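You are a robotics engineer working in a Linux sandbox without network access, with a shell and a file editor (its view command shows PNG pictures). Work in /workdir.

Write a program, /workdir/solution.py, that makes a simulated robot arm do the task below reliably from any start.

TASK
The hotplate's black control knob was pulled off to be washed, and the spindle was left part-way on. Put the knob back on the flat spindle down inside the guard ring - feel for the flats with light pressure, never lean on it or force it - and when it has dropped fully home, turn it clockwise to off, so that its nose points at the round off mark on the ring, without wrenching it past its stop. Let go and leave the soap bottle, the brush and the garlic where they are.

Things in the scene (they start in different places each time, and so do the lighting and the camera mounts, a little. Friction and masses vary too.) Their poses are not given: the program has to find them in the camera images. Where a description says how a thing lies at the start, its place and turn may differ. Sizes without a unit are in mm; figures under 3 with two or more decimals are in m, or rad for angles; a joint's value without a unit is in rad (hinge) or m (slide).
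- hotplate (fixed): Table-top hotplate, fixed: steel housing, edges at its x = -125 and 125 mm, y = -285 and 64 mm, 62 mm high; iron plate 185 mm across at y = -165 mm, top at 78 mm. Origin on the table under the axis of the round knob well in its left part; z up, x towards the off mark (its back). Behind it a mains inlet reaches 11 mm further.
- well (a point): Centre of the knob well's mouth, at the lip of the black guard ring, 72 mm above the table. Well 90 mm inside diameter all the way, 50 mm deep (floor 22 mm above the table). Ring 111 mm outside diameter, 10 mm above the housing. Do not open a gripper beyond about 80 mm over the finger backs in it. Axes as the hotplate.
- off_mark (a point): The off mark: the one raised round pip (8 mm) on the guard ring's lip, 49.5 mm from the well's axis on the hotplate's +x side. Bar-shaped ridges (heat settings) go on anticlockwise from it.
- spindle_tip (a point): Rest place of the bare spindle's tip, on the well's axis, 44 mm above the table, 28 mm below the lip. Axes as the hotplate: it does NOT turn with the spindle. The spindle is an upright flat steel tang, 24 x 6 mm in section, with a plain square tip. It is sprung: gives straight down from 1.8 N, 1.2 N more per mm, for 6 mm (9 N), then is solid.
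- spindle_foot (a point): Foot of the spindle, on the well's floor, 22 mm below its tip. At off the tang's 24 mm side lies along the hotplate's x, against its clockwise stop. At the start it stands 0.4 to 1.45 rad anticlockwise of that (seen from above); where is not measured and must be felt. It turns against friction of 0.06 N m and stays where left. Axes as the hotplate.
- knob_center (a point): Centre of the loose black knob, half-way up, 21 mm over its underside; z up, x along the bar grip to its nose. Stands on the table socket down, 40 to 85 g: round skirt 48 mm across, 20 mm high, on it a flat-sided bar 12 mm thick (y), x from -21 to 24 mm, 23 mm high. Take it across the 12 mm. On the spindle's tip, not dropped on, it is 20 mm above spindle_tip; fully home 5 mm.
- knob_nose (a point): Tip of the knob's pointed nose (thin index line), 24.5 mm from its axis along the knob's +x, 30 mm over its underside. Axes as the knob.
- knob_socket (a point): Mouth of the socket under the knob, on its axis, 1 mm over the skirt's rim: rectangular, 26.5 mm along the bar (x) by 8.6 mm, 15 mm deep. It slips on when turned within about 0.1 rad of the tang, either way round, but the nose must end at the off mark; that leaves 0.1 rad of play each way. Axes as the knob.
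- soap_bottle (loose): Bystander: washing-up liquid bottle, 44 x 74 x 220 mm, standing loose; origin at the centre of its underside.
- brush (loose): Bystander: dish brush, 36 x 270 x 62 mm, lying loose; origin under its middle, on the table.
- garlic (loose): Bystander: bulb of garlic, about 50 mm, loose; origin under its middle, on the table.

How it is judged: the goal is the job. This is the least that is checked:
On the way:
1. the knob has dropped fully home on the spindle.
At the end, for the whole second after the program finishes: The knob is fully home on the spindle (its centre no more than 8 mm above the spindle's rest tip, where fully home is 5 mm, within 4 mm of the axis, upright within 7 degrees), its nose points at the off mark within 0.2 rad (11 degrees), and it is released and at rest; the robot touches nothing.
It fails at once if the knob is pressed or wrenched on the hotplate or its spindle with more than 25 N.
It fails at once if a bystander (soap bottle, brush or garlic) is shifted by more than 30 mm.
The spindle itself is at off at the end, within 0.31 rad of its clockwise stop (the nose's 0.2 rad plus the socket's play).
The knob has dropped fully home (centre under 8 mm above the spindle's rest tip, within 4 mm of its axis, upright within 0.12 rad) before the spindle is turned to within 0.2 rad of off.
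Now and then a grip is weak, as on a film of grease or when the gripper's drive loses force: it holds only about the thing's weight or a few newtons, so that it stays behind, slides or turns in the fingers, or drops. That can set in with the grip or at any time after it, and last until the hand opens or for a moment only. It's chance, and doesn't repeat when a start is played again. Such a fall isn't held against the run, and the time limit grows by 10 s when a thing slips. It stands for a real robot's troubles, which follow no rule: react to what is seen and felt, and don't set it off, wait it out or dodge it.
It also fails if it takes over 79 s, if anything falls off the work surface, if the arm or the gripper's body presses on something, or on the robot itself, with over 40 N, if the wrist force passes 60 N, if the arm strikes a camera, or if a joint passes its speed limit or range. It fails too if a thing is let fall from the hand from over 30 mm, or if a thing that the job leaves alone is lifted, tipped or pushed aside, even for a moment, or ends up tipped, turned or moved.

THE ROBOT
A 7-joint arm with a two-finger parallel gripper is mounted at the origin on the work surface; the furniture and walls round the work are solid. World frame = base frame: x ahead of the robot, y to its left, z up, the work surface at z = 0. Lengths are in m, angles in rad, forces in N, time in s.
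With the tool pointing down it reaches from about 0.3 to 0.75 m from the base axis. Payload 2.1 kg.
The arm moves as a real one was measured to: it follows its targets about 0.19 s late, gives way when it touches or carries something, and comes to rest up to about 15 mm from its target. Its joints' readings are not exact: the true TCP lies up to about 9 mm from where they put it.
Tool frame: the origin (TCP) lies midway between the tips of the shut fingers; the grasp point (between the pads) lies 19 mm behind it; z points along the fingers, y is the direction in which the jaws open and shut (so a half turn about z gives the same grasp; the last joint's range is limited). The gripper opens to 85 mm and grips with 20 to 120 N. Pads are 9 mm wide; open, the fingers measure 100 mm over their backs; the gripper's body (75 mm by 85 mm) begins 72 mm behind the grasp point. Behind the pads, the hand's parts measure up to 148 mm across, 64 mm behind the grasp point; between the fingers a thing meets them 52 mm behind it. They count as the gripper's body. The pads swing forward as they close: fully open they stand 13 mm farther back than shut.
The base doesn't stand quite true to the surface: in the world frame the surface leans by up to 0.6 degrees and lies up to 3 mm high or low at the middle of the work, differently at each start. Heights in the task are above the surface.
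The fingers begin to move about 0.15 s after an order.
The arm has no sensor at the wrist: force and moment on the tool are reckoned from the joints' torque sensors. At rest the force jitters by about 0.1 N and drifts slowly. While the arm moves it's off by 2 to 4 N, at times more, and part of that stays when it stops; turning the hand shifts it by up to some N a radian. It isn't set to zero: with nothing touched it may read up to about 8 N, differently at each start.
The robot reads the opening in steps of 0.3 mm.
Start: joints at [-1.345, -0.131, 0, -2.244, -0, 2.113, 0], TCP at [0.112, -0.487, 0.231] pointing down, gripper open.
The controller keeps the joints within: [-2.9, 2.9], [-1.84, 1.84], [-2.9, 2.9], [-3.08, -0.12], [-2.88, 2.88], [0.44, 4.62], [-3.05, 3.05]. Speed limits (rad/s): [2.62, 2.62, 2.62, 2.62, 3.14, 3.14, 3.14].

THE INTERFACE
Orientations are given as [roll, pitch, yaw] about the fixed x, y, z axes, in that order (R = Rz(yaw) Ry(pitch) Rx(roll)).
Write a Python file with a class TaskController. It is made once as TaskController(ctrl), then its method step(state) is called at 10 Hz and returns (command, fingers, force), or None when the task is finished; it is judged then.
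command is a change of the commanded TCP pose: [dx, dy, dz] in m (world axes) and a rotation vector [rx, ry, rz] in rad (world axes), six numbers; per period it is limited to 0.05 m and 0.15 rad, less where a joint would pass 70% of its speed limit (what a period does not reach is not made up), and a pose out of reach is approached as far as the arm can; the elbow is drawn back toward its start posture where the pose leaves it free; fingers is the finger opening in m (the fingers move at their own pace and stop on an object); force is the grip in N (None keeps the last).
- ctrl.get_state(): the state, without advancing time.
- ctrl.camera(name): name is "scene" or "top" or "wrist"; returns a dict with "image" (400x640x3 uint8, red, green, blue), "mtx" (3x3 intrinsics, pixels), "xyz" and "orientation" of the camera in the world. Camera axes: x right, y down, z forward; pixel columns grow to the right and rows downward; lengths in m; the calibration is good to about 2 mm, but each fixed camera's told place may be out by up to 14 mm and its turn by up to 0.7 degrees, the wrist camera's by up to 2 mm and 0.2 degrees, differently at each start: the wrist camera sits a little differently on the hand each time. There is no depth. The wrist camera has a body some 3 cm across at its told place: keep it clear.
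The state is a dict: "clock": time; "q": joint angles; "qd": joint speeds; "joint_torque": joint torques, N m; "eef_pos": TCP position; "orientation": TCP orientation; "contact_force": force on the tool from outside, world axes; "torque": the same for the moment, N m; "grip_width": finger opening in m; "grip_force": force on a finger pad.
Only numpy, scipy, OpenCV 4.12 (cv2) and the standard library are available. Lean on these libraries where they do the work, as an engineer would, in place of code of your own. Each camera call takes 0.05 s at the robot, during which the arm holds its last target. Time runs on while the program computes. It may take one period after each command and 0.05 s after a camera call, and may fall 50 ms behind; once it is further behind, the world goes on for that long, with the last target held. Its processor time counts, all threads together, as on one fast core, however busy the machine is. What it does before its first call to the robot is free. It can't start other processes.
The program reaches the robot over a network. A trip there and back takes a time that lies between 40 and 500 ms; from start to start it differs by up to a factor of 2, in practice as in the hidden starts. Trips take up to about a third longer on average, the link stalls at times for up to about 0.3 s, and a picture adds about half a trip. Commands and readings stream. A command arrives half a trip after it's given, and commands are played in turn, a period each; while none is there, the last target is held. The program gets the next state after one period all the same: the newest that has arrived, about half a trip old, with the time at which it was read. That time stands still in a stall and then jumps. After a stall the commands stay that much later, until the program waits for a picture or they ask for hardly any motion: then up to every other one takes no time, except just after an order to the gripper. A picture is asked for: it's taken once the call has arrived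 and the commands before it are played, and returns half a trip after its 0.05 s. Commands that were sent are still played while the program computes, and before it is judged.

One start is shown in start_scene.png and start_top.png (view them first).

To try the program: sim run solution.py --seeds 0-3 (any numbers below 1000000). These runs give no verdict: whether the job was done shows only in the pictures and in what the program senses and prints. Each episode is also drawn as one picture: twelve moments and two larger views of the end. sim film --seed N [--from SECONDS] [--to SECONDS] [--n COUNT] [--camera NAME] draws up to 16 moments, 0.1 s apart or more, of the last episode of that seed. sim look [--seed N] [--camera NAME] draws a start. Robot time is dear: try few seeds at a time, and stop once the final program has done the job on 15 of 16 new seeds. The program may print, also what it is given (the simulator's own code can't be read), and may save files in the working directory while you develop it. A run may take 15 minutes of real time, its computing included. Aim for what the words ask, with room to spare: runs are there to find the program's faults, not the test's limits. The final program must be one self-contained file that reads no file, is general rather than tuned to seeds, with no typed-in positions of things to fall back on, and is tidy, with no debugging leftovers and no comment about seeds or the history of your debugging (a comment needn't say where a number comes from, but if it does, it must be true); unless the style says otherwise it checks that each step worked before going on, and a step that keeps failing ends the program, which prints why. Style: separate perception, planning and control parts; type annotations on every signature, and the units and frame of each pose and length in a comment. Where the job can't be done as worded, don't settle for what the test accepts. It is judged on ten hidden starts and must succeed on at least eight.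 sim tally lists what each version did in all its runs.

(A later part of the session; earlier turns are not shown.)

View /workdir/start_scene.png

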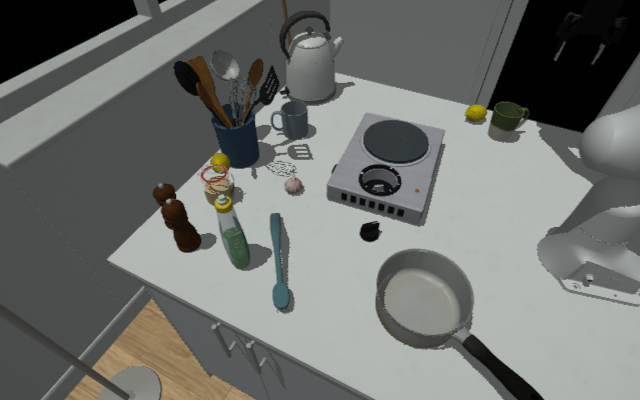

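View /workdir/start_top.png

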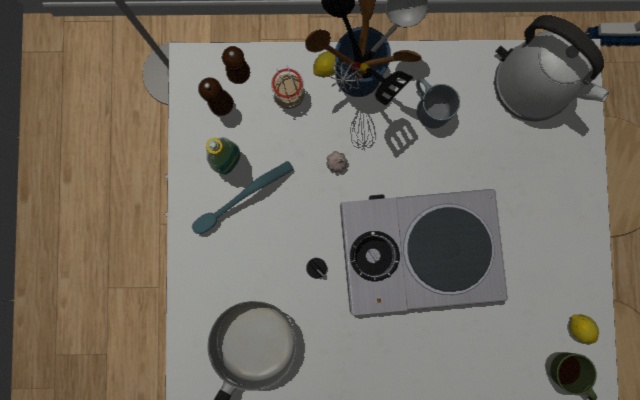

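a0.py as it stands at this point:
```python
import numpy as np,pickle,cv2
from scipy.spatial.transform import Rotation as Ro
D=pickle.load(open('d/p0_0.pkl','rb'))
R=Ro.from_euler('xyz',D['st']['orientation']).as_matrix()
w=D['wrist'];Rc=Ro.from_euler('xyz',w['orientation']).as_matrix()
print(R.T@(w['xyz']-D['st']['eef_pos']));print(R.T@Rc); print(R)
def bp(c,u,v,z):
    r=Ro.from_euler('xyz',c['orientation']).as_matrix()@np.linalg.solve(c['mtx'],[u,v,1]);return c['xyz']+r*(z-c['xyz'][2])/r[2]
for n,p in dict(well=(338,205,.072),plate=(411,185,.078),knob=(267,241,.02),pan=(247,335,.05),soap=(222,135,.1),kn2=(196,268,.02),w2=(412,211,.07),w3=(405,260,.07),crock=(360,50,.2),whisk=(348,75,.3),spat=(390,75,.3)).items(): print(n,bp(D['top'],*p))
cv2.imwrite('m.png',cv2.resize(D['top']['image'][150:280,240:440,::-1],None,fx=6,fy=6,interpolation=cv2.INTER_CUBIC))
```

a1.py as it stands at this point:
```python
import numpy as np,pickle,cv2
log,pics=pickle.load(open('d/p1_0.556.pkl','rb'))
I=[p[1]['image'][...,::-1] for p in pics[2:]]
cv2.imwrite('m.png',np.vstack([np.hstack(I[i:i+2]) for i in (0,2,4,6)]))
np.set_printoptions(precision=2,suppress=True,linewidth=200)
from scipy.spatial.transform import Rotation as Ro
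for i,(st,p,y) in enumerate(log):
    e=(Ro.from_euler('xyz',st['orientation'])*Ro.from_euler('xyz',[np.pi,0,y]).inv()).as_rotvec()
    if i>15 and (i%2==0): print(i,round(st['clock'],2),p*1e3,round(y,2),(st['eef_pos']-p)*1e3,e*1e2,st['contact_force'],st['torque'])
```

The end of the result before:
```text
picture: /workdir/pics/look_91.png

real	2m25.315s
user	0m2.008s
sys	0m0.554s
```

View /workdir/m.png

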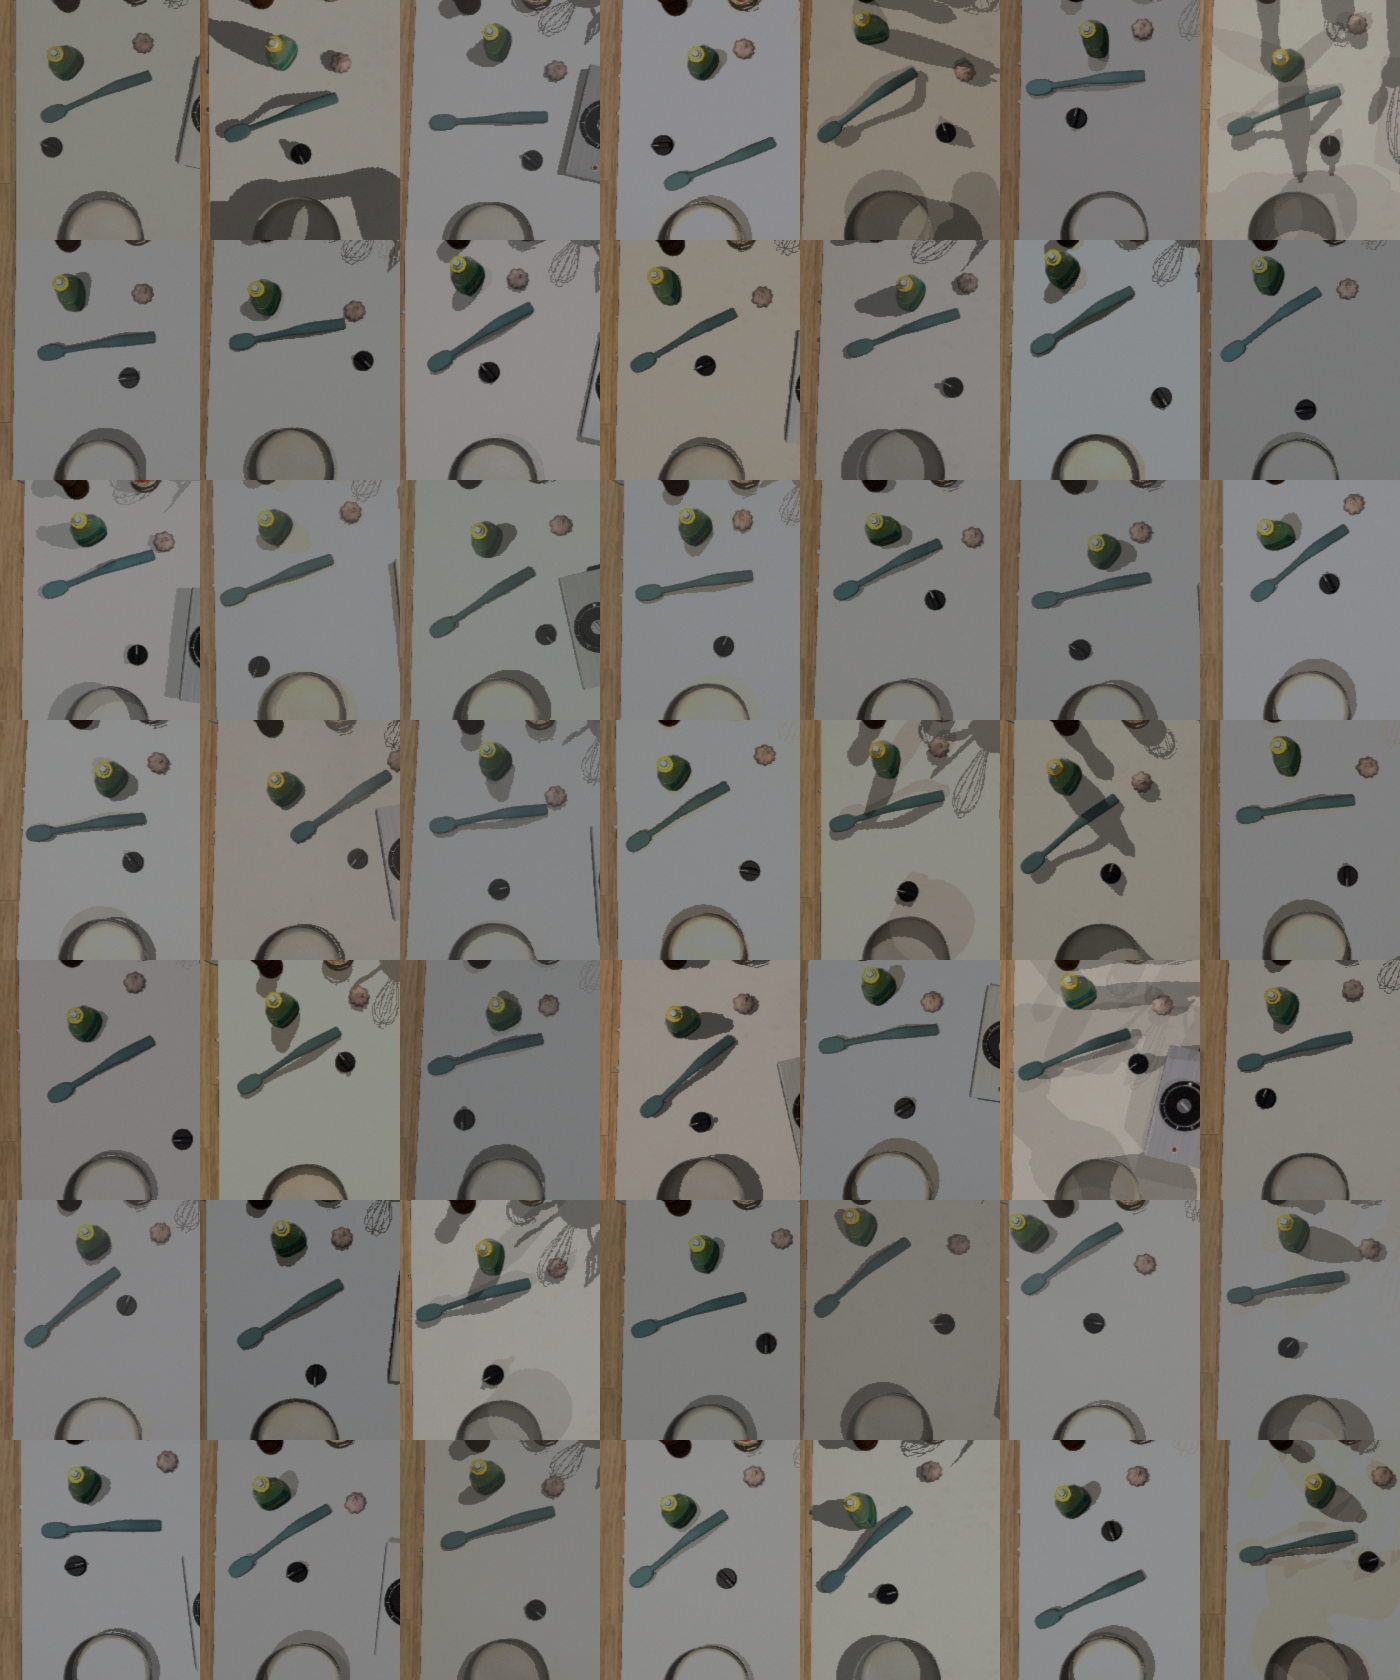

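```bash
cd /workdir; cat > solution.py <<'E'
"""Put the hotplate's knob back on its spindle and turn it to off.

Lengths are in m, angles in rad, forces in N and times in s.  Points and headings are in the
world frame (z up, headings anticlockwise from +x) unless a comment names another frame.
The arm's readings are a few mm out, so everything that needs precision is measured with the
wrist camera close to where it is used.
"""
from __future__ import annotations

from collections import deque
from dataclasses import dataclass
from typing import Any, Generator, Iterator, Sequence

import cv2
import numpy as np
from scipy.ndimage import gaussian_filter1d
from scipy.optimize import least_squares
from scipy.spatial.transform import Rotation

Vec = np.ndarray
Steps = Generator[None, None, Any]  # a skill: yields once per control period

PERIOD = 0.1
UP = np.array([0.0, 0.0, 1.0])

# Hotplate: heights in m above the table, sizes in m, angles in rad from the off mark.
LIP_Z = 0.072
TIP_Z = 0.044
HUB_Z = 0.025
HOUSING_Z = 0.062
PLATE_Z = 0.078
RING_RADIUS = 0.0555
WELL_RADIUS = 0.045
HUB_RADIUS = 0.016
PLATE_RADIUS = 0.089  # the dark iron inside its bright rim
PLATE_DISTANCE = 0.165  # from the well's axis along the hotplate's -y
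MARK_RADIUS = 0.0495
HOUSING_BOX = np.array([[-0.125, -0.285], [0.125, 0.064]])  # corners, hotplate frame
TANG_HALF = np.array([0.012, 0.003])
TANG_RANGE = (0.4, 1.45)

# Knob: heights in m above its underside, sizes in m.
SKIRT_RADIUS = 0.024
SKIRT_TOP = 0.020
BAR_TOP = 0.043
BAR_WIDTH = 0.012
SOCKET_MOUTH = 0.001
SOCKET_DEPTH = 0.015

# Outlines of round things as (radius, height) pairs in m, from the lip and from the underside.
RING_PROFILE = np.array([[RING_RADIUS, 0.0], [RING_RADIUS, HOUSING_Z - LIP_Z]])
SKIRT_PROFILE = np.array([[SKIRT_RADIUS, 0.0], [0.022, 0.019]])

BOTTLE_COLLAR_Z = 0.195  # m above the table


class Setback(Exception):
    """A step did not work, and the job can be taken up again."""


class GiveUp(Exception):
    """The job cannot be finished."""


def wrap(angle: float) -> float:
    """The same angle in [-pi, pi), rad."""
    return (angle + np.pi) % (2 * np.pi) - np.pi


def heading(angle: float | Vec) -> Vec:
    """Level unit vector(s), world frame, for heading(s) in rad."""
    return np.stack([np.cos(angle), np.sin(angle), np.zeros_like(angle, dtype=float)], axis=-1)


def at_height(point: Vec, z: float) -> Vec:
    """The point moved to height z (m, world)."""
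    return np.array([point[0], point[1], z])


def level_distance(a: Vec, b: Vec) -> Vec:
    """Distance in m between points (world), leaving out their heights."""
    return np.linalg.norm(a[..., :2] - b[..., :2], axis=-1)


def turned(xy: Vec, angle: float) -> Vec:
    """Plane coordinates (m) in a frame that is turned by angle (rad)."""
    return np.array([xy[:2] @ heading(angle)[:2], xy[:2] @ heading(angle + np.pi / 2)[:2]])


# ================================================================================================
# Perception
# ================================================================================================

@dataclass
class Pose:
    """An upright thing."""
    point: Vec  # m, world: centre of the well's lip, or of the knob's underside
    yaw: float  # rad, world: heading of the off mark, or of the knob's nose


class View:
    """A picture with the camera that took it."""

    LINEAR = (255 * (np.arange(256) / 255) ** 2.2).astype(np.float32)

    def __init__(self, shot: dict[str, Any]) -> None:
        self.rgb = np.ascontiguousarray(shot["image"])
        self.intrinsics = np.asarray(shot["mtx"], float)  # pixels
        self.origin = np.asarray(shot["xyz"], float)  # m, world
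        self.axes = Rotation.from_euler("xyz", shot["orientation"]).as_matrix()  # camera to world
        mean = np.full((1, 3), 1 / 3)
        # Blurred edges lie true in linear light; log brightness makes contrast ignore shadows.
        self.light = cv2.transform(cv2.LUT(self.rgb, self.LINEAR), mean)
        self.log = np.log(cv2.transform(self.rgb.astype(np.float32), mean) + 8)

    def sample(self, image: Vec, points: Vec) -> Vec:
        """Values of an image of this view at points (m, world; at least two leading axes)."""
        rays = (points.reshape(-1, points.shape[-2], 3) - self.origin) @ self.axes @ self.intrinsics.T
        pixels = (rays[..., :2] / rays[..., 2:]).astype(np.float32)
        values = cv2.remap(image, pixels, None, cv2.INTER_LINEAR, borderMode=cv2.BORDER_REPLICATE)
        return values.reshape(points.shape[:-1] + image.shape[2:])

    def slide(self, points: Vec, z: float | Vec) -> Vec:
        """Points (m, world) moved along their lines of sight to height z (m, world)."""
        rays = points - self.origin
        return self.origin + rays * ((z - self.origin[2]) / rays[..., 2])[..., None]


def level_grid(centre: Vec, half: Sequence[float], cell: float) -> Vec:
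    """Level grid of points (m, world) round centre, reaching half (m) along x and y."""
    x, y = np.meshgrid(*(np.arange(-h, h + cell / 2, cell) for h in half), indexing="ij")
    return centre + np.dstack([x, y, np.zeros_like(x)])


def best_cell(grid: Vec, score: Vec) -> tuple[Vec, float]:
    """The grid point (m, world) with the highest score, and that score."""
    index = np.unravel_index(score.argmax(), score.shape)
    return grid[index], float(score[index])


def dark_disc_score(view: View, grid: Vec, radius: float) -> Vec:
    """How well a dark disc of radius (m) fits at each grid point: 1 dark, -1 bright."""
    gap, full_contrast, spokes = 0.004, 0.4, 32
    cell = grid[1, 0, 0] - grid[0, 0, 0]
    margin = int((radius + gap) / cell) + 2
    padded = np.pad(view.sample(view.log, grid), margin, mode="edge")
    rows, columns = grid.shape[:2]
    score = np.zeros((rows, columns), np.float32)
    for spoke in heading(np.arange(spokes) * 2 * np.pi / spokes)[:, :2]:
        (i, j), (k, l) = (np.rint(spoke * r / cell).astype(int) + margin for r in (radius + gap, radius - gap))
        step = padded[i:i + rows, j:j + columns] - padded[k:k + rows, l:l + columns]
        score += np.clip(step / full_contrast, -1, 1)
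    return cv2.GaussianBlur(score / spokes, (0, 0), 1)


def work_area(z: float) -> Vec:
    """Grid (m, world) at height z over the part of the table that the arm can reach."""
    return level_grid(np.array([0.5, 0.0, z]), (0.3, 0.5), 0.002)


def spot_ring(view: View, grid: Vec) -> Vec | None:
    """Rough centre of the well's lip (m, world): a dark disc with a bright hub in it."""
    hub = -dark_disc_score(view, grid, HUB_RADIUS)
    score = dark_disc_score(view, grid, RING_RADIUS) + 0.5 * cv2.dilate(hub, np.ones((15, 15)))
    centre, best = best_cell(grid, score)
    return centre if best > 0.8 else None


def spot_hotplate(view: View) -> Pose | None:
    """Rough pose of the well from overhead; the iron plate beside it gives the heading."""
    centre = spot_ring(view, work_area(LIP_Z))
    if centre is None:
        return None
    grid = work_area(PLATE_Z)
    beside = np.abs(level_distance(grid, centre) - PLATE_DISTANCE) < 0.01
    plate, best = best_cell(grid, dark_disc_score(view, grid, PLATE_RADIUS) * beside)
    along_y = centre - plate
    return Pose(centre, float(np.arctan2(-along_y[0], along_y[1]))) if best > 0.4 else None


def spot_knob(view: View, grid: Vec) -> tuple[Vec, float]:
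    """The grid point (m, world) that looks most like the colourless dark knob, and its score."""
    colour = cv2.blur(view.sample(view.rgb, grid).astype(np.float32), (13, 13))
    light = np.median(colour[::4, ::4], axis=(0, 1))
    colour *= light.mean() / light
    tint = np.ptp(colour, axis=2) / (colour.max(axis=2) + 20)
    brightness = colour.mean(axis=2) / light.mean()
    return best_cell(grid, dark_disc_score(view, grid, SKIRT_RADIUS) - tint - 0.3 * brightness)


def spot_bottle(view: View) -> Vec | None:
    """The soap bottle's collar (m, world) from overhead: yellow with green right beside it."""
    grid = level_grid(np.array([0.5, 0.0, BOTTLE_COLLAR_Z]), (0.3, 0.5), 0.002)
    hsv = cv2.cvtColor(view.sample(view.rgb, grid), cv2.COLOR_RGB2HSV)
    yellow = cv2.inRange(hsv, (18, 130, 50), (36, 255, 255)).astype(np.float32) / 255
    green = cv2.inRange(hsv, (45, 60, 10), (85, 255, 255)).astype(np.float32) / 255
    score = cv2.GaussianBlur(yellow, (0, 0), 7) * np.minimum(cv2.blur(green, (31, 31)), 0.1)
    collar, best = best_cell(grid, score)
    return collar if best > 0.005 else None


def outline_edges(view: View, centre: Vec, profile: Vec, span: float, near_side: bool) -> tuple[Vec, Vec]:
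    """Edge points (m, world) found within span (m) of a dark round thing's expected outline,
    and for each the (radius, height) of the profile that makes the outline there."""
    spokes = heading(np.arange(120) * np.pi / 60)
    if near_side:
        to_camera = (view.origin - centre)[:2]
        spokes = spokes[spokes[:, :2] @ to_camera > -0.3 * np.linalg.norm(to_camera)]
    each = np.arange(len(spokes))
    rims = centre + spokes[:, None] * profile[None, :, :1] + profile[None, :, 1:] * UP
    outermost = np.einsum("srk,sk->sr", view.slide(rims, centre[2]), spokes).argmax(axis=1)
    expected = rims[each, outermost]
    offsets, spacing = np.linspace(-span - 0.001, span + 0.001, 41, retstep=True)
    probes = expected[:, None] + spokes[:, None] * offsets[None, :, None]
    # From afar the log picks the thing's edge over that of its shadow.
    image = view.log if span > 0.002 else view.light
    slope = gaussian_filter1d(view.sample(image, probes), 0.0004 / spacing, axis=1, order=1, mode="nearest")
    top = slope[:, 2:-2].argmax(axis=1) + 2
    before, peak, after = (slope[each, top + i] for i in (-1, 0, 1))
    clear = (peak > 0.15 * np.percentile(peak, 75)) & (peak > before) & (peak > after)
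    found = offsets[top] + spacing * 0.5 * (before - after) / np.minimum(before - 2 * peak + after, -1e-9)
    return (expected + spokes * found[:, None])[clear], profile[outermost][clear]


def fit_outline(view: View, guess: Vec, profile: Vec, near_side: bool, fit_height: bool = True) -> Vec | None:
    """Centre (m, world) of a dark upright round thing, starting from a guess good to about 6 mm.
    Its apparent size gives the height, unless fit_height is off."""
    centre = guess.copy()
    for span in (0.007, 0.003, 0.0015, 0.0012):
        edges, rims = outline_edges(view, centre, profile, span, near_side)
        if len(edges) < 30:
            return None
        free = 3 if fit_height and span < 0.005 else 2

        def misfit_mm(unknown: Vec) -> Vec:
            trial = np.r_[unknown, centre[free:]]
            return 1e3 * (level_distance(view.slide(edges, trial[2] + rims[:, 1]), trial) - rims[:, 0])

        fit = least_squares(misfit_mm, centre[:free], loss="cauchy", f_scale=0.3, x_scale=1e-3, max_nfev=15)
        centre[:free] = fit.x
    return centre if np.sum(np.abs(fit.fun) < 0.5) >= 35 else None


def find_off_mark(view: View, well: Pose) -> float | None:
    """Heading (rad, world) of the bright pip on the lip, sought near the rough heading."""
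    angles = well.yaw + np.arange(-0.3, 0.3, 0.004)
    radii = MARK_RADIUS + np.linspace(-0.002, 0.002, 5)
    arc = view.sample(view.log, well.point + 0.001 * UP + heading(angles)[:, None] * radii[:, None]).mean(axis=1)
    contrast = arc - np.median(arc)
    if contrast.max() < 0.25:
        return None
    return float(np.average(angles, weights=np.maximum(contrast - 0.5 * contrast.max(), 0)))


def find_tang(view: View, well: Pose) -> tuple[float, float]:
    """Angle of the tang from off (rad) and its contrast, from a slanting view in which its
    bright tip shows against the well's black floor."""
    cell = 0.0005
    long, short = np.rint(TANG_HALF / cell).astype(int)
    inner = np.pad(np.ones((2 * long + 1, 2 * short + 1), np.float32), 4)
    template = inner / inner.sum() - (1 - inner) / (1 - inner).sum()
    patch = level_grid(np.zeros(3), TANG_HALF + 0.008, cell)
    tip = well.point + (TIP_Z - LIP_Z) * UP
    angles = np.arange(TANG_RANGE[0] - 0.1, TANG_RANGE[1] + 0.1, 0.02)
    scores = []
    for angle in angles:
        points = tip + patch @ Rotation.from_euler("z", well.yaw + angle).as_matrix().T
        scores.append(cv2.matchTemplate(view.sample(view.log, points), template, cv2.TM_CCORR).max())
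    scores = gaussian_filter1d(scores, 1.5, mode="nearest")
    return float(np.clip(angles[scores.argmax()], *TANG_RANGE)), float(scores.max())


def find_nose(view: View, underside: Vec) -> tuple[float, float]:
    """Heading (rad, world) and contrast of the white index line on a knob at underside (m, world)."""
    along = np.linspace(0.006, 0.021, 11)
    across = np.linspace(-0.005, 0.005, 21)

    def contrast(angles: Vec) -> Vec:
        points = (underside + BAR_TOP * UP + heading(angles)[:, None, None] * along[:, None, None]
                  + heading(angles + np.pi / 2)[:, None, None] * across[:, None])
        values = view.sample(view.log, points)
        ridge = values[..., 5:-5] - np.maximum(values[..., :-10], values[..., 10:])
        return ridge.mean(axis=1).max(axis=1)

    angles = np.arange(0, 2 * np.pi, 0.02)
    scores = gaussian_filter1d(contrast(angles), 2, mode="wrap")
    return wrap(angles[scores.argmax()]), float(scores.max())


def measure_knob(view: View, guess: Vec) -> Pose | None:
    """Pose of an upright knob whose underside is within a few mm of guess (m, world)."""
    underside = fit_outline(view, guess, SKIRT_PROFILE, near_side=True)
    if underside is None or abs(underside[2] - guess[2]) > 0.02:
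        return None
    yaw, contrast = find_nose(view, underside)
    return Pose(underside, yaw) if contrast > 0.1 else None


# ================================================================================================
# Planning
# ================================================================================================

LOOK_Z = 0.16  # TCP height (m, world) for looking about; the hand's body then clears the bottle
CARRY_Z = 0.115  # TCP height (m, world) at which a held knob clears the hotplate
GRIP_Z = SKIRT_TOP + 0.004  # TCP height (m) above the knob's underside when it is held
YAW_REACH = 2.9  # rad that the hand may turn either way from pointing away from the base
CAMERA_XY = np.array([-0.074, 0.018])  # wrist camera, m, tool frame
BOTTLE_MARGIN = 0.015  # m


def hand_yaw(point: Vec, yaw: float) -> float:
    """Yaw (rad, world), plus whole turns, as the last joint takes it over point (m, world)."""
    outward = float(np.arctan2(point[1], point[0]))
    return outward + wrap(yaw - outward)


def grasp_room(point: Vec, yaw: float, bottle: Vec) -> float:
    """Gap (m) to the bottle for a grasp at point (m, world) with this hand yaw (rad, world);
    minus infinity where the last joint cannot turn that far."""
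    if abs(wrap(yaw - np.arctan2(point[1], point[0]))) > YAW_REACH:
        return -np.inf
    local = turned(bottle - point, yaw) * [1, -1]  # m, tool frame
    linkage = np.linalg.norm(np.maximum(np.abs(local) - [0.02, 0.066], 0)) - 0.035
    camera = np.linalg.norm(local - CAMERA_XY) - 0.045
    return float(min(linkage, camera, BOTTLE_MARGIN))


def plan_pre_turn(knob: Pose, bottle: Vec) -> float | None:
    """The knob can only be turned to off with the hand's +x towards its nose.  Where that grasp
    is blocked, the heading (rad, world) to which to turn it first with the opposite grasp."""
    if grasp_room(knob.point, knob.yaw, bottle) >= grasp_room(knob.point, knob.yaw + np.pi, bottle) - 0.003:
        return None

    def merit(turn: float) -> float:
        yaws = knob.yaw + turn + np.array([-0.3, 0.0, 0.3, np.pi])
        return min(grasp_room(knob.point, yaw, bottle) for yaw in yaws) - 0.001 * abs(turn)

    return knob.yaw + max(np.arange(-3.0, 3.0, 0.1), key=merit)


def swing_height(point: Vec, bottle: Vec) -> float:
    """TCP height (m, world) at which the hand may turn freely over point (m, world)."""
    return LOOK_Z if level_distance(point, bottle) < 0.16 else CARRY_Z


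def tang_viewpoint(well: Pose) -> tuple[Vec, float]:
    """TCP (m, world) and yaw (rad, world) from which the camera sees the tang's flat side at
    about 40 degrees, beside the fingers."""
    yaw = well.yaw + 0.3
    return at_height(well.point + 0.24 * heading(well.yaw + 2.25) + 0.074 * heading(yaw), LOOK_Z), yaw


def search_pattern(first_guess: float) -> Iterator[tuple[Vec, float]]:
    """Socket offsets from the well's axis (m, world) and nose angles from off (rad), one per
    period: a widening spiral, and a to and fro that widens to the tang's whole range."""
    angle, direction, swing, phase = first_guess, 1, 0.1, 0.0
    for tick in range(150):
        radius = min(0.0006 + 0.00003 * tick, 0.003)
        phase += min(0.0006 / radius, 0.45)
        angle += direction * 0.025
        limit = np.clip(first_guess + direction * swing, TANG_RANGE[0] - 0.03, TANG_RANGE[1] + 0.03)
        if direction * (angle - limit) >= 0:
            direction, swing = -direction, swing * 1.3
        yield radius * heading(phase), angle


def over_housing(point: Vec, well: Pose) -> bool:
    """Whether point (m, world) lies over the hotplate."""
    local = turned(point - well.point, well.yaw)
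    return bool(np.all((local > HOUSING_BOX[0]) & (local < HOUSING_BOX[1])))


# ================================================================================================
# Control
# ================================================================================================

OPEN = 0.028  # m; narrow, because the knob may stand close to other things
GRIP_FORCE = 60.0
LIGHT_PRESS = 3.5  # N


def pointing_down(yaw: float) -> Rotation:
    """Tool-to-world rotation with the fingers down and the tool's +x at heading yaw (rad)."""
    return Rotation.from_euler("xyz", [np.pi, 0.0, yaw])


class Arm:
    """Steers a point fixed in the hand, with the fingers pointing down.

    The joints stick, so in fine mode a small dither keeps them sliding while an integrator
    trims away the error that is left.
    """

    LAG = 4  # periods from setting a goal to reading its effect
    DITHER = (0.0035, 0.0012, 0.005)  # m: away from the base, sideways, up

    def __init__(self, state: dict[str, Any]) -> None:
        self.forces: deque[Vec] = deque(maxlen=8)  # N, world
        self.spot = np.zeros(3)  # the steered point, m, tool frame
        self.read(state)
        self.goal = self.tcp.copy()  # for the steered point, m, world
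        self.yaw = float(state["orientation"][2])  # goal, rad, world, not wrapped
        self.trim = np.zeros(6)  # m and rad, world
        self.trim_gain = np.zeros(6)  # 1/s
        self.dither = 0  # sign of the next dither step; 0 is off
        self.opening = OPEN  # m
        self.holding = False
        self.past_goals = deque([(self.goal.copy(), self.yaw)], maxlen=self.LAG)
        self.sent = (self.tcp.copy(), self.attitude)  # commanded TCP (m, world) and rotation

    def read(self, state: dict[str, Any]) -> None:
        self.state = state
        self.tcp = np.asarray(state["eef_pos"], float)  # m, world
        self.attitude = Rotation.from_euler("xyz", state["orientation"])  # tool to world
        self.forces.append(np.asarray(state["contact_force"], float))

    @property
    def point(self) -> Vec:
        """Where the steered point is (m, world)."""
        return self.tcp + self.attitude.apply(self.spot)

    def force(self, periods: int) -> Vec:
        """Mean force reading (N, world) over the last periods."""
        return np.mean(list(self.forces)[-periods:], axis=0)

    def error(self, goal: Vec, yaw: float) -> Vec:
        """From the present pose to a goal (m, rad, world): shift and rotation vector."""
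        return np.r_[goal - self.point, (pointing_down(yaw) * self.attitude.inv()).as_rotvec()]

    def steer(self, spot: Vec) -> None:
        """Steer another point (m, tool frame) from now on, without moving."""
        shift = pointing_down(self.yaw).apply(spot - self.spot)
        self.goal, self.spot = self.goal + shift, spot
        self.past_goals = deque(((goal + shift, yaw) for goal, yaw in self.past_goals), maxlen=self.LAG)

    def set_mode(self, fine: bool, trimmed: Sequence[int] = range(6)) -> None:
        """In fine mode, dither and trim the listed axes (x, y, z, then the turns about them)."""
        self.dither = (self.dither or 1) if fine else 0
        self.trim_gain = fine * np.isin(np.arange(6), trimmed) * np.array([1.5, 1.5, 1.5, 0.6, 0.6, 1.2])

    def command(self) -> Vec:
        """This period's change of the commanded TCP pose (m, rad, world)."""
        error = np.clip(self.error(*self.past_goals[0]), [-0.005] * 3 + [-0.03] * 3, [0.005] * 3 + [0.03] * 3)
        limit = np.array([0.015] * 3 + [0.04] * 3)
        self.trim = np.clip(self.trim + PERIOD * self.trim_gain * error, -limit, limit)
        self.past_goals.append((self.goal.copy(), self.yaw))
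        self.dither = -self.dither
        outward = Rotation.from_euler("z", np.arctan2(self.tcp[1], self.tcp[0]))
        attitude = pointing_down(self.yaw)
        tcp = self.goal - attitude.apply(self.spot) + self.trim[:3] + self.dither * outward.apply(self.DITHER)
        shift = tcp - self.sent[0]
        turn = (Rotation.from_rotvec(self.trim[3:]) * attitude * self.sent[1].inv()).as_rotvec()
        shift *= min(1.0, 0.049 / (np.linalg.norm(shift) + 1e-12))
        turn *= min(1.0, 0.149 / (np.linalg.norm(turn) + 1e-12))
        self.sent = (self.sent[0] + shift, Rotation.from_rotvec(turn) * self.sent[1])
        return np.r_[shift, turn]

    def tick(self) -> Steps:
        """One period, with a check that what is held is still there."""
        yield
        if self.holding and self.state["grip_width"] < BAR_WIDTH / 2:
            self.holding = False
            raise Setback("the knob slipped out of the fingers")

    def wait(self, seconds: float) -> Steps:
        for _ in range(round(seconds / PERIOD)):
            yield from self.tick()

    def glide(self, goal: Vec, yaw: float, speed: float, turn_rate: float) -> Iterator[None]:
        """Advances the goal (m, rad, world) along a straight line, at most at m/s and rad/s."""
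        start, start_yaw = self.goal.copy(), self.yaw
        cruise = max(np.linalg.norm(goal - start) / speed, abs(yaw - start_yaw) / turn_rate, PERIOD)
        ramp = int(np.clip(cruise / PERIOD / 2, 1, 5))
        pace = np.convolve(np.ones(int(np.ceil(cruise / PERIOD))), np.ones(ramp))
        for share in np.cumsum(pace) / pace.sum():
            self.goal, self.yaw = start + share * (goal - start), start_yaw + share * (yaw - start_yaw)
            yield

    def move(self, goal: Vec, yaw: float | None = None, speed: float = 0.3) -> Steps:
        """Free move to goal (m, world) and yaw (rad, world)."""
        self.set_mode(fine=False)
        self.trim *= 0
        for _ in self.glide(goal, self.yaw if yaw is None else yaw, speed, 1.4):
            yield from self.tick()

    def come_to_rest(self) -> Steps:
        """Waits until the hand has nearly stopped."""
        yield from self.wait(0.3)
        for _ in range(12):
            tcp, attitude = self.tcp, self.attitude
            yield from self.tick()
            if np.linalg.norm(self.tcp - tcp) < 0.002 and (self.attitude * attitude.inv()).magnitude() < 0.02:
                return

    def settle(self, tolerance: Sequence[float], seconds: float) -> Steps:
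        """Trims until the level, height (m) and yaw (rad) errors stay within tolerance, or time is up."""
        self.set_mode(fine=True)
        errors: deque[Vec] = deque(maxlen=4)
        for _ in range(round(seconds / PERIOD)):
            yield from self.tick()
            error = self.error(self.goal, self.yaw)
            errors.append(np.abs([np.hypot(error[0], error[1]), error[2], error[5]]))
            if len(errors) == errors.maxlen and np.all(np.mean(errors, axis=0) < tolerance):
                return

    def lower(self, goal: Vec, speed: float) -> Steps:
        """Fine descent to goal (m, world) that stops at a firm touch; returns whether it touched."""
        self.set_mode(fine=True, trimmed=(0, 1, 3, 4, 5))
        unloaded = self.force(4)[2]
        for _ in self.glide(goal, self.yaw, speed, 1.0):
            yield from self.tick()
            if self.force(2)[2] - unloaded > 5.0:
                self.goal[2] = self.point[2]
                return True
        return False

    def set_fingers(self, opening: float) -> Steps:
        """Orders an opening (m) and waits until the fingers have stopped."""
        self.opening, self.holding = opening, False
        self.set_mode(fine=False)
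        yield from self.wait(0.5)
        widths: deque[float] = deque(maxlen=3)
        for _ in range(15):
            yield from self.tick()
            widths.append(self.state["grip_width"])
            if len(widths) == widths.maxlen and np.ptp(widths) < 0.0005:
                return


class TaskController:
    """Runs the job as a chain of skills, taking it up again after a setback."""

    MAX_SETBACKS = 5

    def __init__(self, ctrl: Any) -> None:
        self.ctrl = ctrl
        self.arm: Arm | None = None
        self.job = self.run()

    def step(self, state: dict[str, Any]) -> tuple[Vec, float, float] | None:
        if self.arm is None:
            self.arm = Arm(state)
        else:
            self.arm.read(state)
        try:
            next(self.job)
        except StopIteration:
            return None
        except GiveUp as reason:
            self.say(f"giving up: {reason}")
            return None
        return self.arm.command(), self.arm.opening, GRIP_FORCE

    def say(self, text: str) -> None:
        print(f"[{self.arm.state['clock']:5.1f} s] {text}")

    def run(self) -> Steps:
        self.survey()
        yield from self.inspect_well()
        for _ in range(self.MAX_SETBACKS + 1):
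            try:
                yield from self.attempt()
                return
            except Setback as reason:
                self.say(f"setback: {reason}")
                yield from self.back_off()
        raise GiveUp("too many setbacks")

    # ---- looking -------------------------------------------------------------------------------

    def look(self) -> Steps:
        """A wrist picture, with the dither stopped."""
        if self.arm.dither:
            self.arm.set_mode(fine=False)
            yield from self.arm.tick()
        return View(self.ctrl.camera("wrist"))

    def in_tool_frame(self, view: View, point: Vec) -> Vec:
        """A point (m, world) seen in a wrist view, in m in the tool frame."""
        return self.camera_origin + self.camera_axes @ view.axes.T @ (point - view.origin)

    def in_world_frame(self, view: View, point: Vec) -> Vec:
        """A point (m, tool frame) at the moment of a wrist view, in m in the world frame."""
        return view.origin + view.axes @ self.camera_axes.T @ (point - self.camera_origin)

    def survey(self) -> None:
        """Rough places of everything from overhead, and the wrist camera's place on the hand."""
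        wrist, to_tool = View(self.ctrl.camera("wrist")), self.arm.attitude.inv()
        self.camera_origin = to_tool.apply(wrist.origin - self.arm.tcp)  # m, tool frame
        self.camera_axes = to_tool.as_matrix() @ wrist.axes  # camera to tool
        top = View(self.ctrl.camera("top"))
        self.well, self.bottle = spot_hotplate(top), spot_bottle(top)
        knob, score = spot_knob(top, work_area(SKIRT_TOP))
        if self.well is None or score < 0.3:
            raise GiveUp("the hotplate or the knob is not to be seen from overhead")
        if self.bottle is None:
            self.bottle = np.full(3, np.inf)
        self.knob_near = at_height(knob, 0.0)  # where to look for the knob next, m, world

    def inspect_well(self) -> Steps:
        """Measures the well and its off mark, and takes a first guess at the tang's angle."""
        arm, rough = self.arm, self.well
        yield from arm.move(at_height(rough.point, LOOK_Z), rough.yaw + 0.9, speed=0.35)
        for _ in range(3):
            yield from arm.come_to_rest()
            view = yield from self.look()
            centre = spot_ring(view, level_grid(rough.point, (0.11, 0.11), 0.002))
            centre = None if centre is None else fit_outline(view, centre, RING_PROFILE, near_side=False)
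            yaw = None if centre is None else find_off_mark(view, Pose(centre, rough.yaw))
            if yaw is not None:
                break
            yield from arm.move(arm.goal + 0.02 * (UP + heading(arm.yaw)))
        else:
            raise GiveUp("the guard ring or its off mark is not to be seen from the wrist")
        self.well = Pose(centre, yaw)
        overhead_error = at_height(centre - rough.point, 0.0)
        self.knob_near, self.bottle = self.knob_near + overhead_error, self.bottle + overhead_error

        yield from arm.move(*tang_viewpoint(self.well))
        yield from arm.come_to_rest()
        view = yield from self.look()
        seen = fit_outline(view, centre, RING_PROFILE, near_side=False, fit_height=False)
        angle, contrast = find_tang(view, Pose(centre if seen is None else seen, yaw))
        self.tang = angle if contrast > 0.1 else float(np.mean(TANG_RANGE))  # rad from off
        self.say(f"well at {centre.round(4)}, off mark at {yaw:.2f}, tang about {self.tang:.2f} from off ({contrast:.2f})")

    def find_knob(self) -> Steps:
        """Looks for the loose knob round where it was last; returns its pose."""
        arm = self.arm
        table_z = self.well.point[2] - LIP_Z
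        yield from arm.move(at_height(self.knob_near + 0.02 * heading(0.3), LOOK_Z), 0.3)
        yield from arm.come_to_rest()
        view = yield from self.look()
        spot, _ = spot_knob(view, level_grid(at_height(self.knob_near, table_z + 0.01), (0.12, 0.12), 0.002))
        knob = measure_knob(view, at_height(spot, table_z))
        if knob is None:
            raise GiveUp("no upright knob")
        self.say(f"knob at {knob.point.round(4)}, nose at {knob.yaw:.2f}")
        return knob

    def held_knob(self, view: View, fit_height: bool) -> Vec | None:
        """The held knob's underside (m, tool frame), sought where it is thought to be."""
        seen = fit_outline(view, self.in_world_frame(view, self.arm.spot), SKIRT_PROFILE, True, fit_height)
        return None if seen is None else self.in_tool_frame(view, seen)

    # ---- handling ------------------------------------------------------------------------------

    def attempt(self) -> Steps:
        knob = yield from self.find_knob()
        turn_to = plan_pre_turn(knob, self.bottle)
        if turn_to is not None:
            yield from self.pick(knob, knob.yaw + np.pi)
            yield from self.set_down(turn_to + np.pi)
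            knob = Pose(self.stand, turn_to)
        yield from self.pick(knob, knob.yaw)
        yield from self.carry_to_well()
        yield from self.feel_home()
        yield from self.turn_off()
        yield from self.back_off()
        view = yield from self.look()
        self.say(f"{find_nose(view, self.well.point + (TIP_Z - SOCKET_DEPTH - SOCKET_MOUTH - LIP_Z) * UP)} {self.well.yaw}")

    def pick(self, knob: Pose, yaw: float) -> Steps:
        """Takes the bar with the hand at yaw (rad, world), lifts it, and measures it in the hand."""
        arm = self.arm
        self.knob_near = knob.point
        yaw = hand_yaw(knob.point, yaw)
        yield from arm.move(at_height(knob.point, swing_height(knob.point, self.bottle)), yaw)
        yield from arm.move(knob.point + (BAR_TOP + 0.025) * UP, speed=0.15)
        yield from arm.come_to_rest()
        view = yield from self.look()
        seen = fit_outline(view, knob.point, SKIRT_PROFILE, near_side=True)
        if seen is None or np.linalg.norm(seen - knob.point) > 0.02:
            raise Setback("the knob is not under the fingers")
        self.say(f"close look {seen.round(4)}")
        self.stand = view.slide(seen, (seen[2] + knob.point[2]) / 2)  # the knob's place, m, world
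        arm.goal = at_height(self.stand, arm.goal[2])
        yield from arm.settle((0.004, 0.01, 0.05), 1.5)
        if (yield from arm.lower(self.stand + GRIP_Z * UP, 0.04)) and arm.point[2] > self.stand[2] + GRIP_Z + 0.005:
            raise Setback("the fingers met something on the way down")
        yield from arm.settle((0.0012, 0.001, 0.03), 2.0)
        yield from arm.set_fingers(0.0)
        self.say(f"grip {arm.state['grip_width']:.4f} {arm.state['grip_force']:.1f}")
        if abs(arm.state["grip_width"] - BAR_WIDTH) > 0.003:
            raise Setback("the fingers did not close on the bar")
        arm.holding = True
        view = yield from self.look()
        arm.steer(self.in_tool_frame(view, at_height(self.in_world_frame(view, np.zeros(3)), self.stand[2])))
        gripped = self.held_knob(view, fit_height=False)
        self.say(f"gripped {gripped} free {self.held_knob(view, True)}")
        if gripped is not None:
            arm.steer(gripped)
        yield from arm.move(at_height(arm.goal, swing_height(knob.point, self.bottle) - GRIP_Z), speed=0.15)
        yield from arm.wait(0.3)
        view = yield from self.look()
        lifted = self.held_knob(view, fit_height=False)
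        self.say(f"lifted {lifted} free {self.held_knob(view, True)}")
        if lifted is None or np.linalg.norm(lifted - arm.spot) > 0.002:
            raise Setback("the knob shifted in the fingers")
        arm.steer(lifted)

    def set_down(self, yaw: float) -> Steps:
        """Stands the held knob where it was taken from, with the hand at yaw (rad, world)."""
        arm = self.arm
        yaw = hand_yaw(self.stand, yaw)
        yield from arm.move(at_height(self.stand, swing_height(self.stand, self.bottle) - GRIP_Z), yaw)
        yield from arm.move(self.stand + 0.025 * UP, speed=0.12)
        yield from arm.come_to_rest()
        yield from arm.lower(self.stand - 0.004 * UP, 0.025)
        yield from arm.wait(0.3)
        yield from self.let_go()

    def let_go(self) -> Steps:
        """Opens the fingers and rises straight up to where the hand may turn."""
        arm = self.arm
        yield from arm.set_fingers(OPEN)
        arm.steer(np.zeros(3))
        yield from arm.move(at_height(arm.goal, max(arm.goal[2], swing_height(arm.goal, self.bottle))), speed=0.15)
        yield from arm.wait(0.2)

    def back_off(self) -> Steps:
        yield from self.let_go()
        yield from self.arm.come_to_rest()

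    def tip(self) -> Vec:
        """Place of the knob's underside (m, world) when it just touches the spindle's tip."""
        return self.well.point + (TIP_Z - LIP_Z - SOCKET_MOUTH) * UP

    def remeasure_well(self) -> Steps:
        """Measures the ring round the held knob, where the arm's errors are those of the fitting."""
        view = yield from self.look()
        centre = fit_outline(view, self.well.point, RING_PROFILE, near_side=False)
        self.say(f"ring {centre} held {self.held_knob(view, False)}")
        if centre is None or np.linalg.norm(centre - self.well.point) > 0.012:
            raise Setback("the guard ring is not where it was")
        self.well.point = centre

    def carry_to_well(self) -> Steps:
        arm = self.arm
        yield from arm.move(at_height(self.well.point, arm.goal[2]), self.well.yaw + self.tang, speed=0.25)
        yield from arm.come_to_rest()
        yield from self.remeasure_well()
        yield from arm.move(self.tip() + 0.012 * UP, speed=0.06)
        yield from arm.settle((0.0015, 0.004, 0.03), 2.0)
        yield from self.remeasure_well()
        arm.goal = at_height(self.tip(), arm.goal[2])
        yield from arm.lower(self.tip() + 0.004 * UP, 0.015)
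        yield from arm.settle((0.0005, 0.002, 0.015), 3.0)

    def feel_home(self) -> Steps:
        """Rests the knob lightly on the sprung tip, feels round until the flats slip in, and
        lets it down until the tip meets the bottom of the socket."""
        arm, tip = self.arm, self.tip()
        unloaded = arm.force(6)[2]
        arm.set_mode(fine=True, trimmed=(0, 1, 5))
        search, engaged, firm = search_pattern(self.tang), False, 0
        for _ in range(220):
            press, depth = arm.force(2)[2] - unloaded, tip[2] - arm.point[2]
            arm.goal[2] -= PERIOD * np.clip(0.012 * (1 - press / LIGHT_PRESS), -0.02, 0.012)
            firm = firm + 1 if press > 0.6 * LIGHT_PRESS else 0
            if depth > 0.008 and not engaged:
                # Bare, the tip gives only 6 mm, and that at 9 N.
                engaged = True
                arm.set_mode(fine=True, trimmed=())
                self.say(f"slipped on at {arm.yaw - self.well.yaw:.2f} from off")
            if engaged and depth > SOCKET_DEPTH - 0.002 and firm >= 3:
                self.say(f"home, {depth * 1e3:.1f} mm down at {press:.1f} N")
                return
            if not engaged and firm:
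                offset, angle = next(search, (None, None))
                if offset is None:
                    break
                arm.goal, arm.yaw = at_height(tip + offset, arm.goal[2]), self.well.yaw + angle
            yield from arm.tick()
        raise GiveUp("the flats were not found")

    def turn_off(self) -> Steps:
        """Turns the seated knob until its nose is at the mark, which the socket's play keeps
        just short of the stop."""
        arm = self.arm
        arm.set_mode(fine=True, trimmed=())
        for _ in arm.glide(at_height(self.tip(), arm.goal[2] + 0.002), self.well.yaw + 0.05, 0.01, 0.6):
            yield from arm.tick()
        yield from arm.wait(0.3)
        arm.set_mode(fine=True, trimmed=(5,))
        for _ in arm.glide(arm.goal, self.well.yaw - 0.02, 0.01, 0.15):
            yield from arm.tick()
        yield from arm.wait(0.8)
E
cat > wrap.py <<'E'

import pickle as _pk
_Base=TaskController
class _C:
    def __init__(s,c,o): s.c,s.o=c,o
    def get_state(s): return s.c.get_state()
    def camera(s,n):
        r=s.c.camera(n);s.o._pics.append((n,r,s.o.arm.state['clock'],s.o.arm.spot.copy()));return r
class TaskController(_Base):
    def __init__(s,c):
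        s._pics=[];s._log=[];s._said=[];super().__init__(_C(c,s))
    def say(s,t): s._said.append((s.arm.state['clock'],t));super().say(t)
    def step(s,st):
        try: r=super().step(st)
        except Exception:
            import traceback;traceback.print_exc();print(traceback.format_exc());r=None
        a=s.arm;s._log.append(dict(st=st,goal=a.goal.copy(),yaw=a.yaw,point=a.point,trim=a.trim.copy(),err=a.error(a.goal,a.yaw)))
        if r is None or st['clock']>77 and len(s._log)%20==0:
            n='d/r_%05d.pkl'%(abs(s._pics[1][1]['xyz'][0]*1e7)%1e5);print(n)
            _pk.dump((s._log,s._pics,s._said,(s.well.point,s.well.yaw)),open(n,'wb'))
        return r
E
cat > dev.sh <<'E'
cat solution.py wrap.py $2 > dev.py; sim run dev.py --seeds $1
E
cat > t0.py <<'E'
from solution import *;import pickle,time
c=pickle.load(open('d/p0_0.pkl','rb'))['top'];T=[]
for i in range(1,71):
    c['image']=cv2.imread(f'looks/t{i}.png')[...,::-1].copy();t=time.time();v=View(c)
    w=spot_hotplate(v);g=work_area(.02);k,s=spot_knob(v,g);b=spot_bottle(v)
    im=c['image'][...,::-1].copy()
    def d(p,col):
        q=(p-v.origin)@v.axes@v.intrinsics.T;cv2.circle(im,tuple((q[:2]/q[2]).astype(int).tolist()),7,col,2)
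    if w: d(w.point,(0,0,255));d(w.point+.0495*heading(w.yaw),(0,255,255))
    d(k,(0,255,0));
    if b is not None:d(b,(255,0,255))
    T.append(cv2.resize(im[90:340,150:480],None,fx=.6,fy=.6,interpolation=cv2.INTER_AREA))
    print(i,w and round(w.yaw,2),round(s,2),b is not None and level_distance(b,k).round(2),round(time.time()-t,2),end=' | ')
cv2.imwrite('m.png',np.vstack([np.hstack(T[i:i+7]) for i in range(0,70,7)]))
log,pics=pickle.load(open('d/p1_0.556.pkl','rb'));V={n:View(c) for n,c,s in pics}
print()
for n in ('w20','w12'):
    v=V[n];c=spot_ring(v,level_grid(np.array([.556,.098,.072]),(.11,.11),.002));c=fit_outline(v,c,RING_PROFILE,False);y=find_off_mark(v,Pose(c,.22));print(c,y)
for n in ('k14','k7','w12','w8'): s=fit_outline(V[n],c,RING_PROFILE,False,False);print(s,find_tang(V[n],Pose(s,y)))
for n in ('k14','k7b'):
    s,sc=spot_knob(V[n],level_grid(np.array([.49,.24,.01]),(.12,.12),.002));k=measure_knob(V[n],at_height(s,0));print(s,sc,k,find_nose(V[n],k.point))
E
python3 t0.py
```

View /workdir/m.png

```text
1 0.22 0.92 0.23 0.09 | 2 -0.2 0.91 0.19 0.08 | 3 0.04 0.86 0.24 0.08 | 4 -0.21 0.9 0.27 0.08 | 5 -0.11 0.83 0.26 0.08 | 6 -0.1 0.85 0.24 0.08 | 7 -0.15 0.91 0.24 0.08 | 8 0.15 0.8 0.28 0.08 | 9 0.11 0.9 0.1 0.08 | 10 -0.17 0.86 0.18 0.08 | 11 -0.26 0.91 0.22 0.08 | 12 -0.2 0.91 0.25 0.07 | 13 -0.12 0.85 0.29 0.08 | 14 0.19 0.88 0.29 0.08 | 15 -0.24 0.85 0.2 0.08 | 16 -0.1 0.92 0.32 0.07 | 17 -0.06 0.87 0.27 0.08 | 18 -0.21 0.9 0.17 0.08 | 19 -0.21 0.86 0.19 0.08 | 20 0.01 0.89 0.22 0.08 | 21 -0.25 0.86 False 0.08 | 22 0.04 0.86 0.21 0.08 | 23 -0.23 0.89 0.27 0.08 | 24 -0.02 0.92 0.17 0.07 | 25 -0.1 0.84 0.19 0.08 | 26 0.09 0.87 0.22 0.08 | 27 -0.13 0.91 0.24 0.08 | 28 -0.22 0.9 0.21 0.09 | 29 -0.12 0.9 0.19 0.08 | 30 -0.0 0.88 0.22 0.08 | 31 -0.04 0.88 0.35 0.08 | 32 -0.1 0.89 0.3 0.08 | 33 -0.12 0.92 0.29 0.08 | 34 0.09 0.85 False 0.08 | 35 0.2 0.86 False 0.08 | 36 -0.06 0.87 0.27 0.08 | 37 0.06 0.92 0.18 0.08 | 38 0.05 0.9 0.23 0.08 | 39 -0.1 0.89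 0.15 0.08 | 40 -0.27 0.87 0.19 0.08 | 41 0.15 0.83 0.22 0.08 | 42 0.05 0.86 False 0.07 | 43 0.18 0.85 0.26 0.08 | 44 0.22 0.91 0.29 0.07 | 45 0.16 0.9 0.23 0.07 | 46 0.05 0.9 0.29 0.08 | 47 -0.2 0.9 0.33 0.07 | 48 0.1 0.89 0.17 0.07 | 49 0.01 0.89 0.24 0.07 | 50 0.2 0.89 0.22 0.08 | 51 -0.17 0.86 0.26 0.08 | 52 -0.26 0.9 0.19 0.07 | 53 0.17 0.91 0.2 0.08 | 54 0.03 0.83 False 0.08 | 55 -0.14 0.92 0.3 0.09 | 56 0.13 0.9 0.26 0.08 | 57 -0.1 0.9 0.23 0.08 | 58 -0.16 0.85 0.27 0.08 | 59 -0.06 0.87 0.23 0.08 | 60 0.21 0.86 0.25 0.09 | 61 0.1 0.89 0.18 0.08 | 62 -0.12 0.94 0.18 0.08 | 63 -0.03 0.87 0.3 0.09 | 64 -0.11 0.88 0.17 0.08 | 65 -0.15 0.9 0.19 0.08 | 66 0.05 0.89 0.1 0.08 | 67 -0.12 0.9 0.18 0.07 | 68 0.02 0.86 0.3 0.08 | 69 0.1 0.86 0.25 0.07 | 70 0.2 0.85 0.21 0.08 | 
[0.5741019  0.07430205 0.07159595] 0.22279458780758893
[0.57364384 0.07602215 0.07239809] 0.22822379461837058
[0.57538819 0.07230569 0.07239809] (0.7000000000000004, 0.6345502138137817)
Traceback (most recent call last):
  File "/workdir/t0.py", line 19, in <module>
    for n in ('k14','k7','w12','w8'): s=fit_outline(V[n],c,RING_PROFILE,False,False);print(s,find_tang(V[n],Pose(s,y)))
                                                                                             ~~~~~~~~~^^^^^^^^^^^^^^^^
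  File "/workdir/solution.py", line 263, in find_tang
    tip = well.point + (TIP_Z - LIP_Z) * UP
          ~~~~~~~~~~~^~~~~~~~~~~~~~~~~~~~~~
TypeError: unsupported operand type(s) for +: 'NoneType' and 'float'
```

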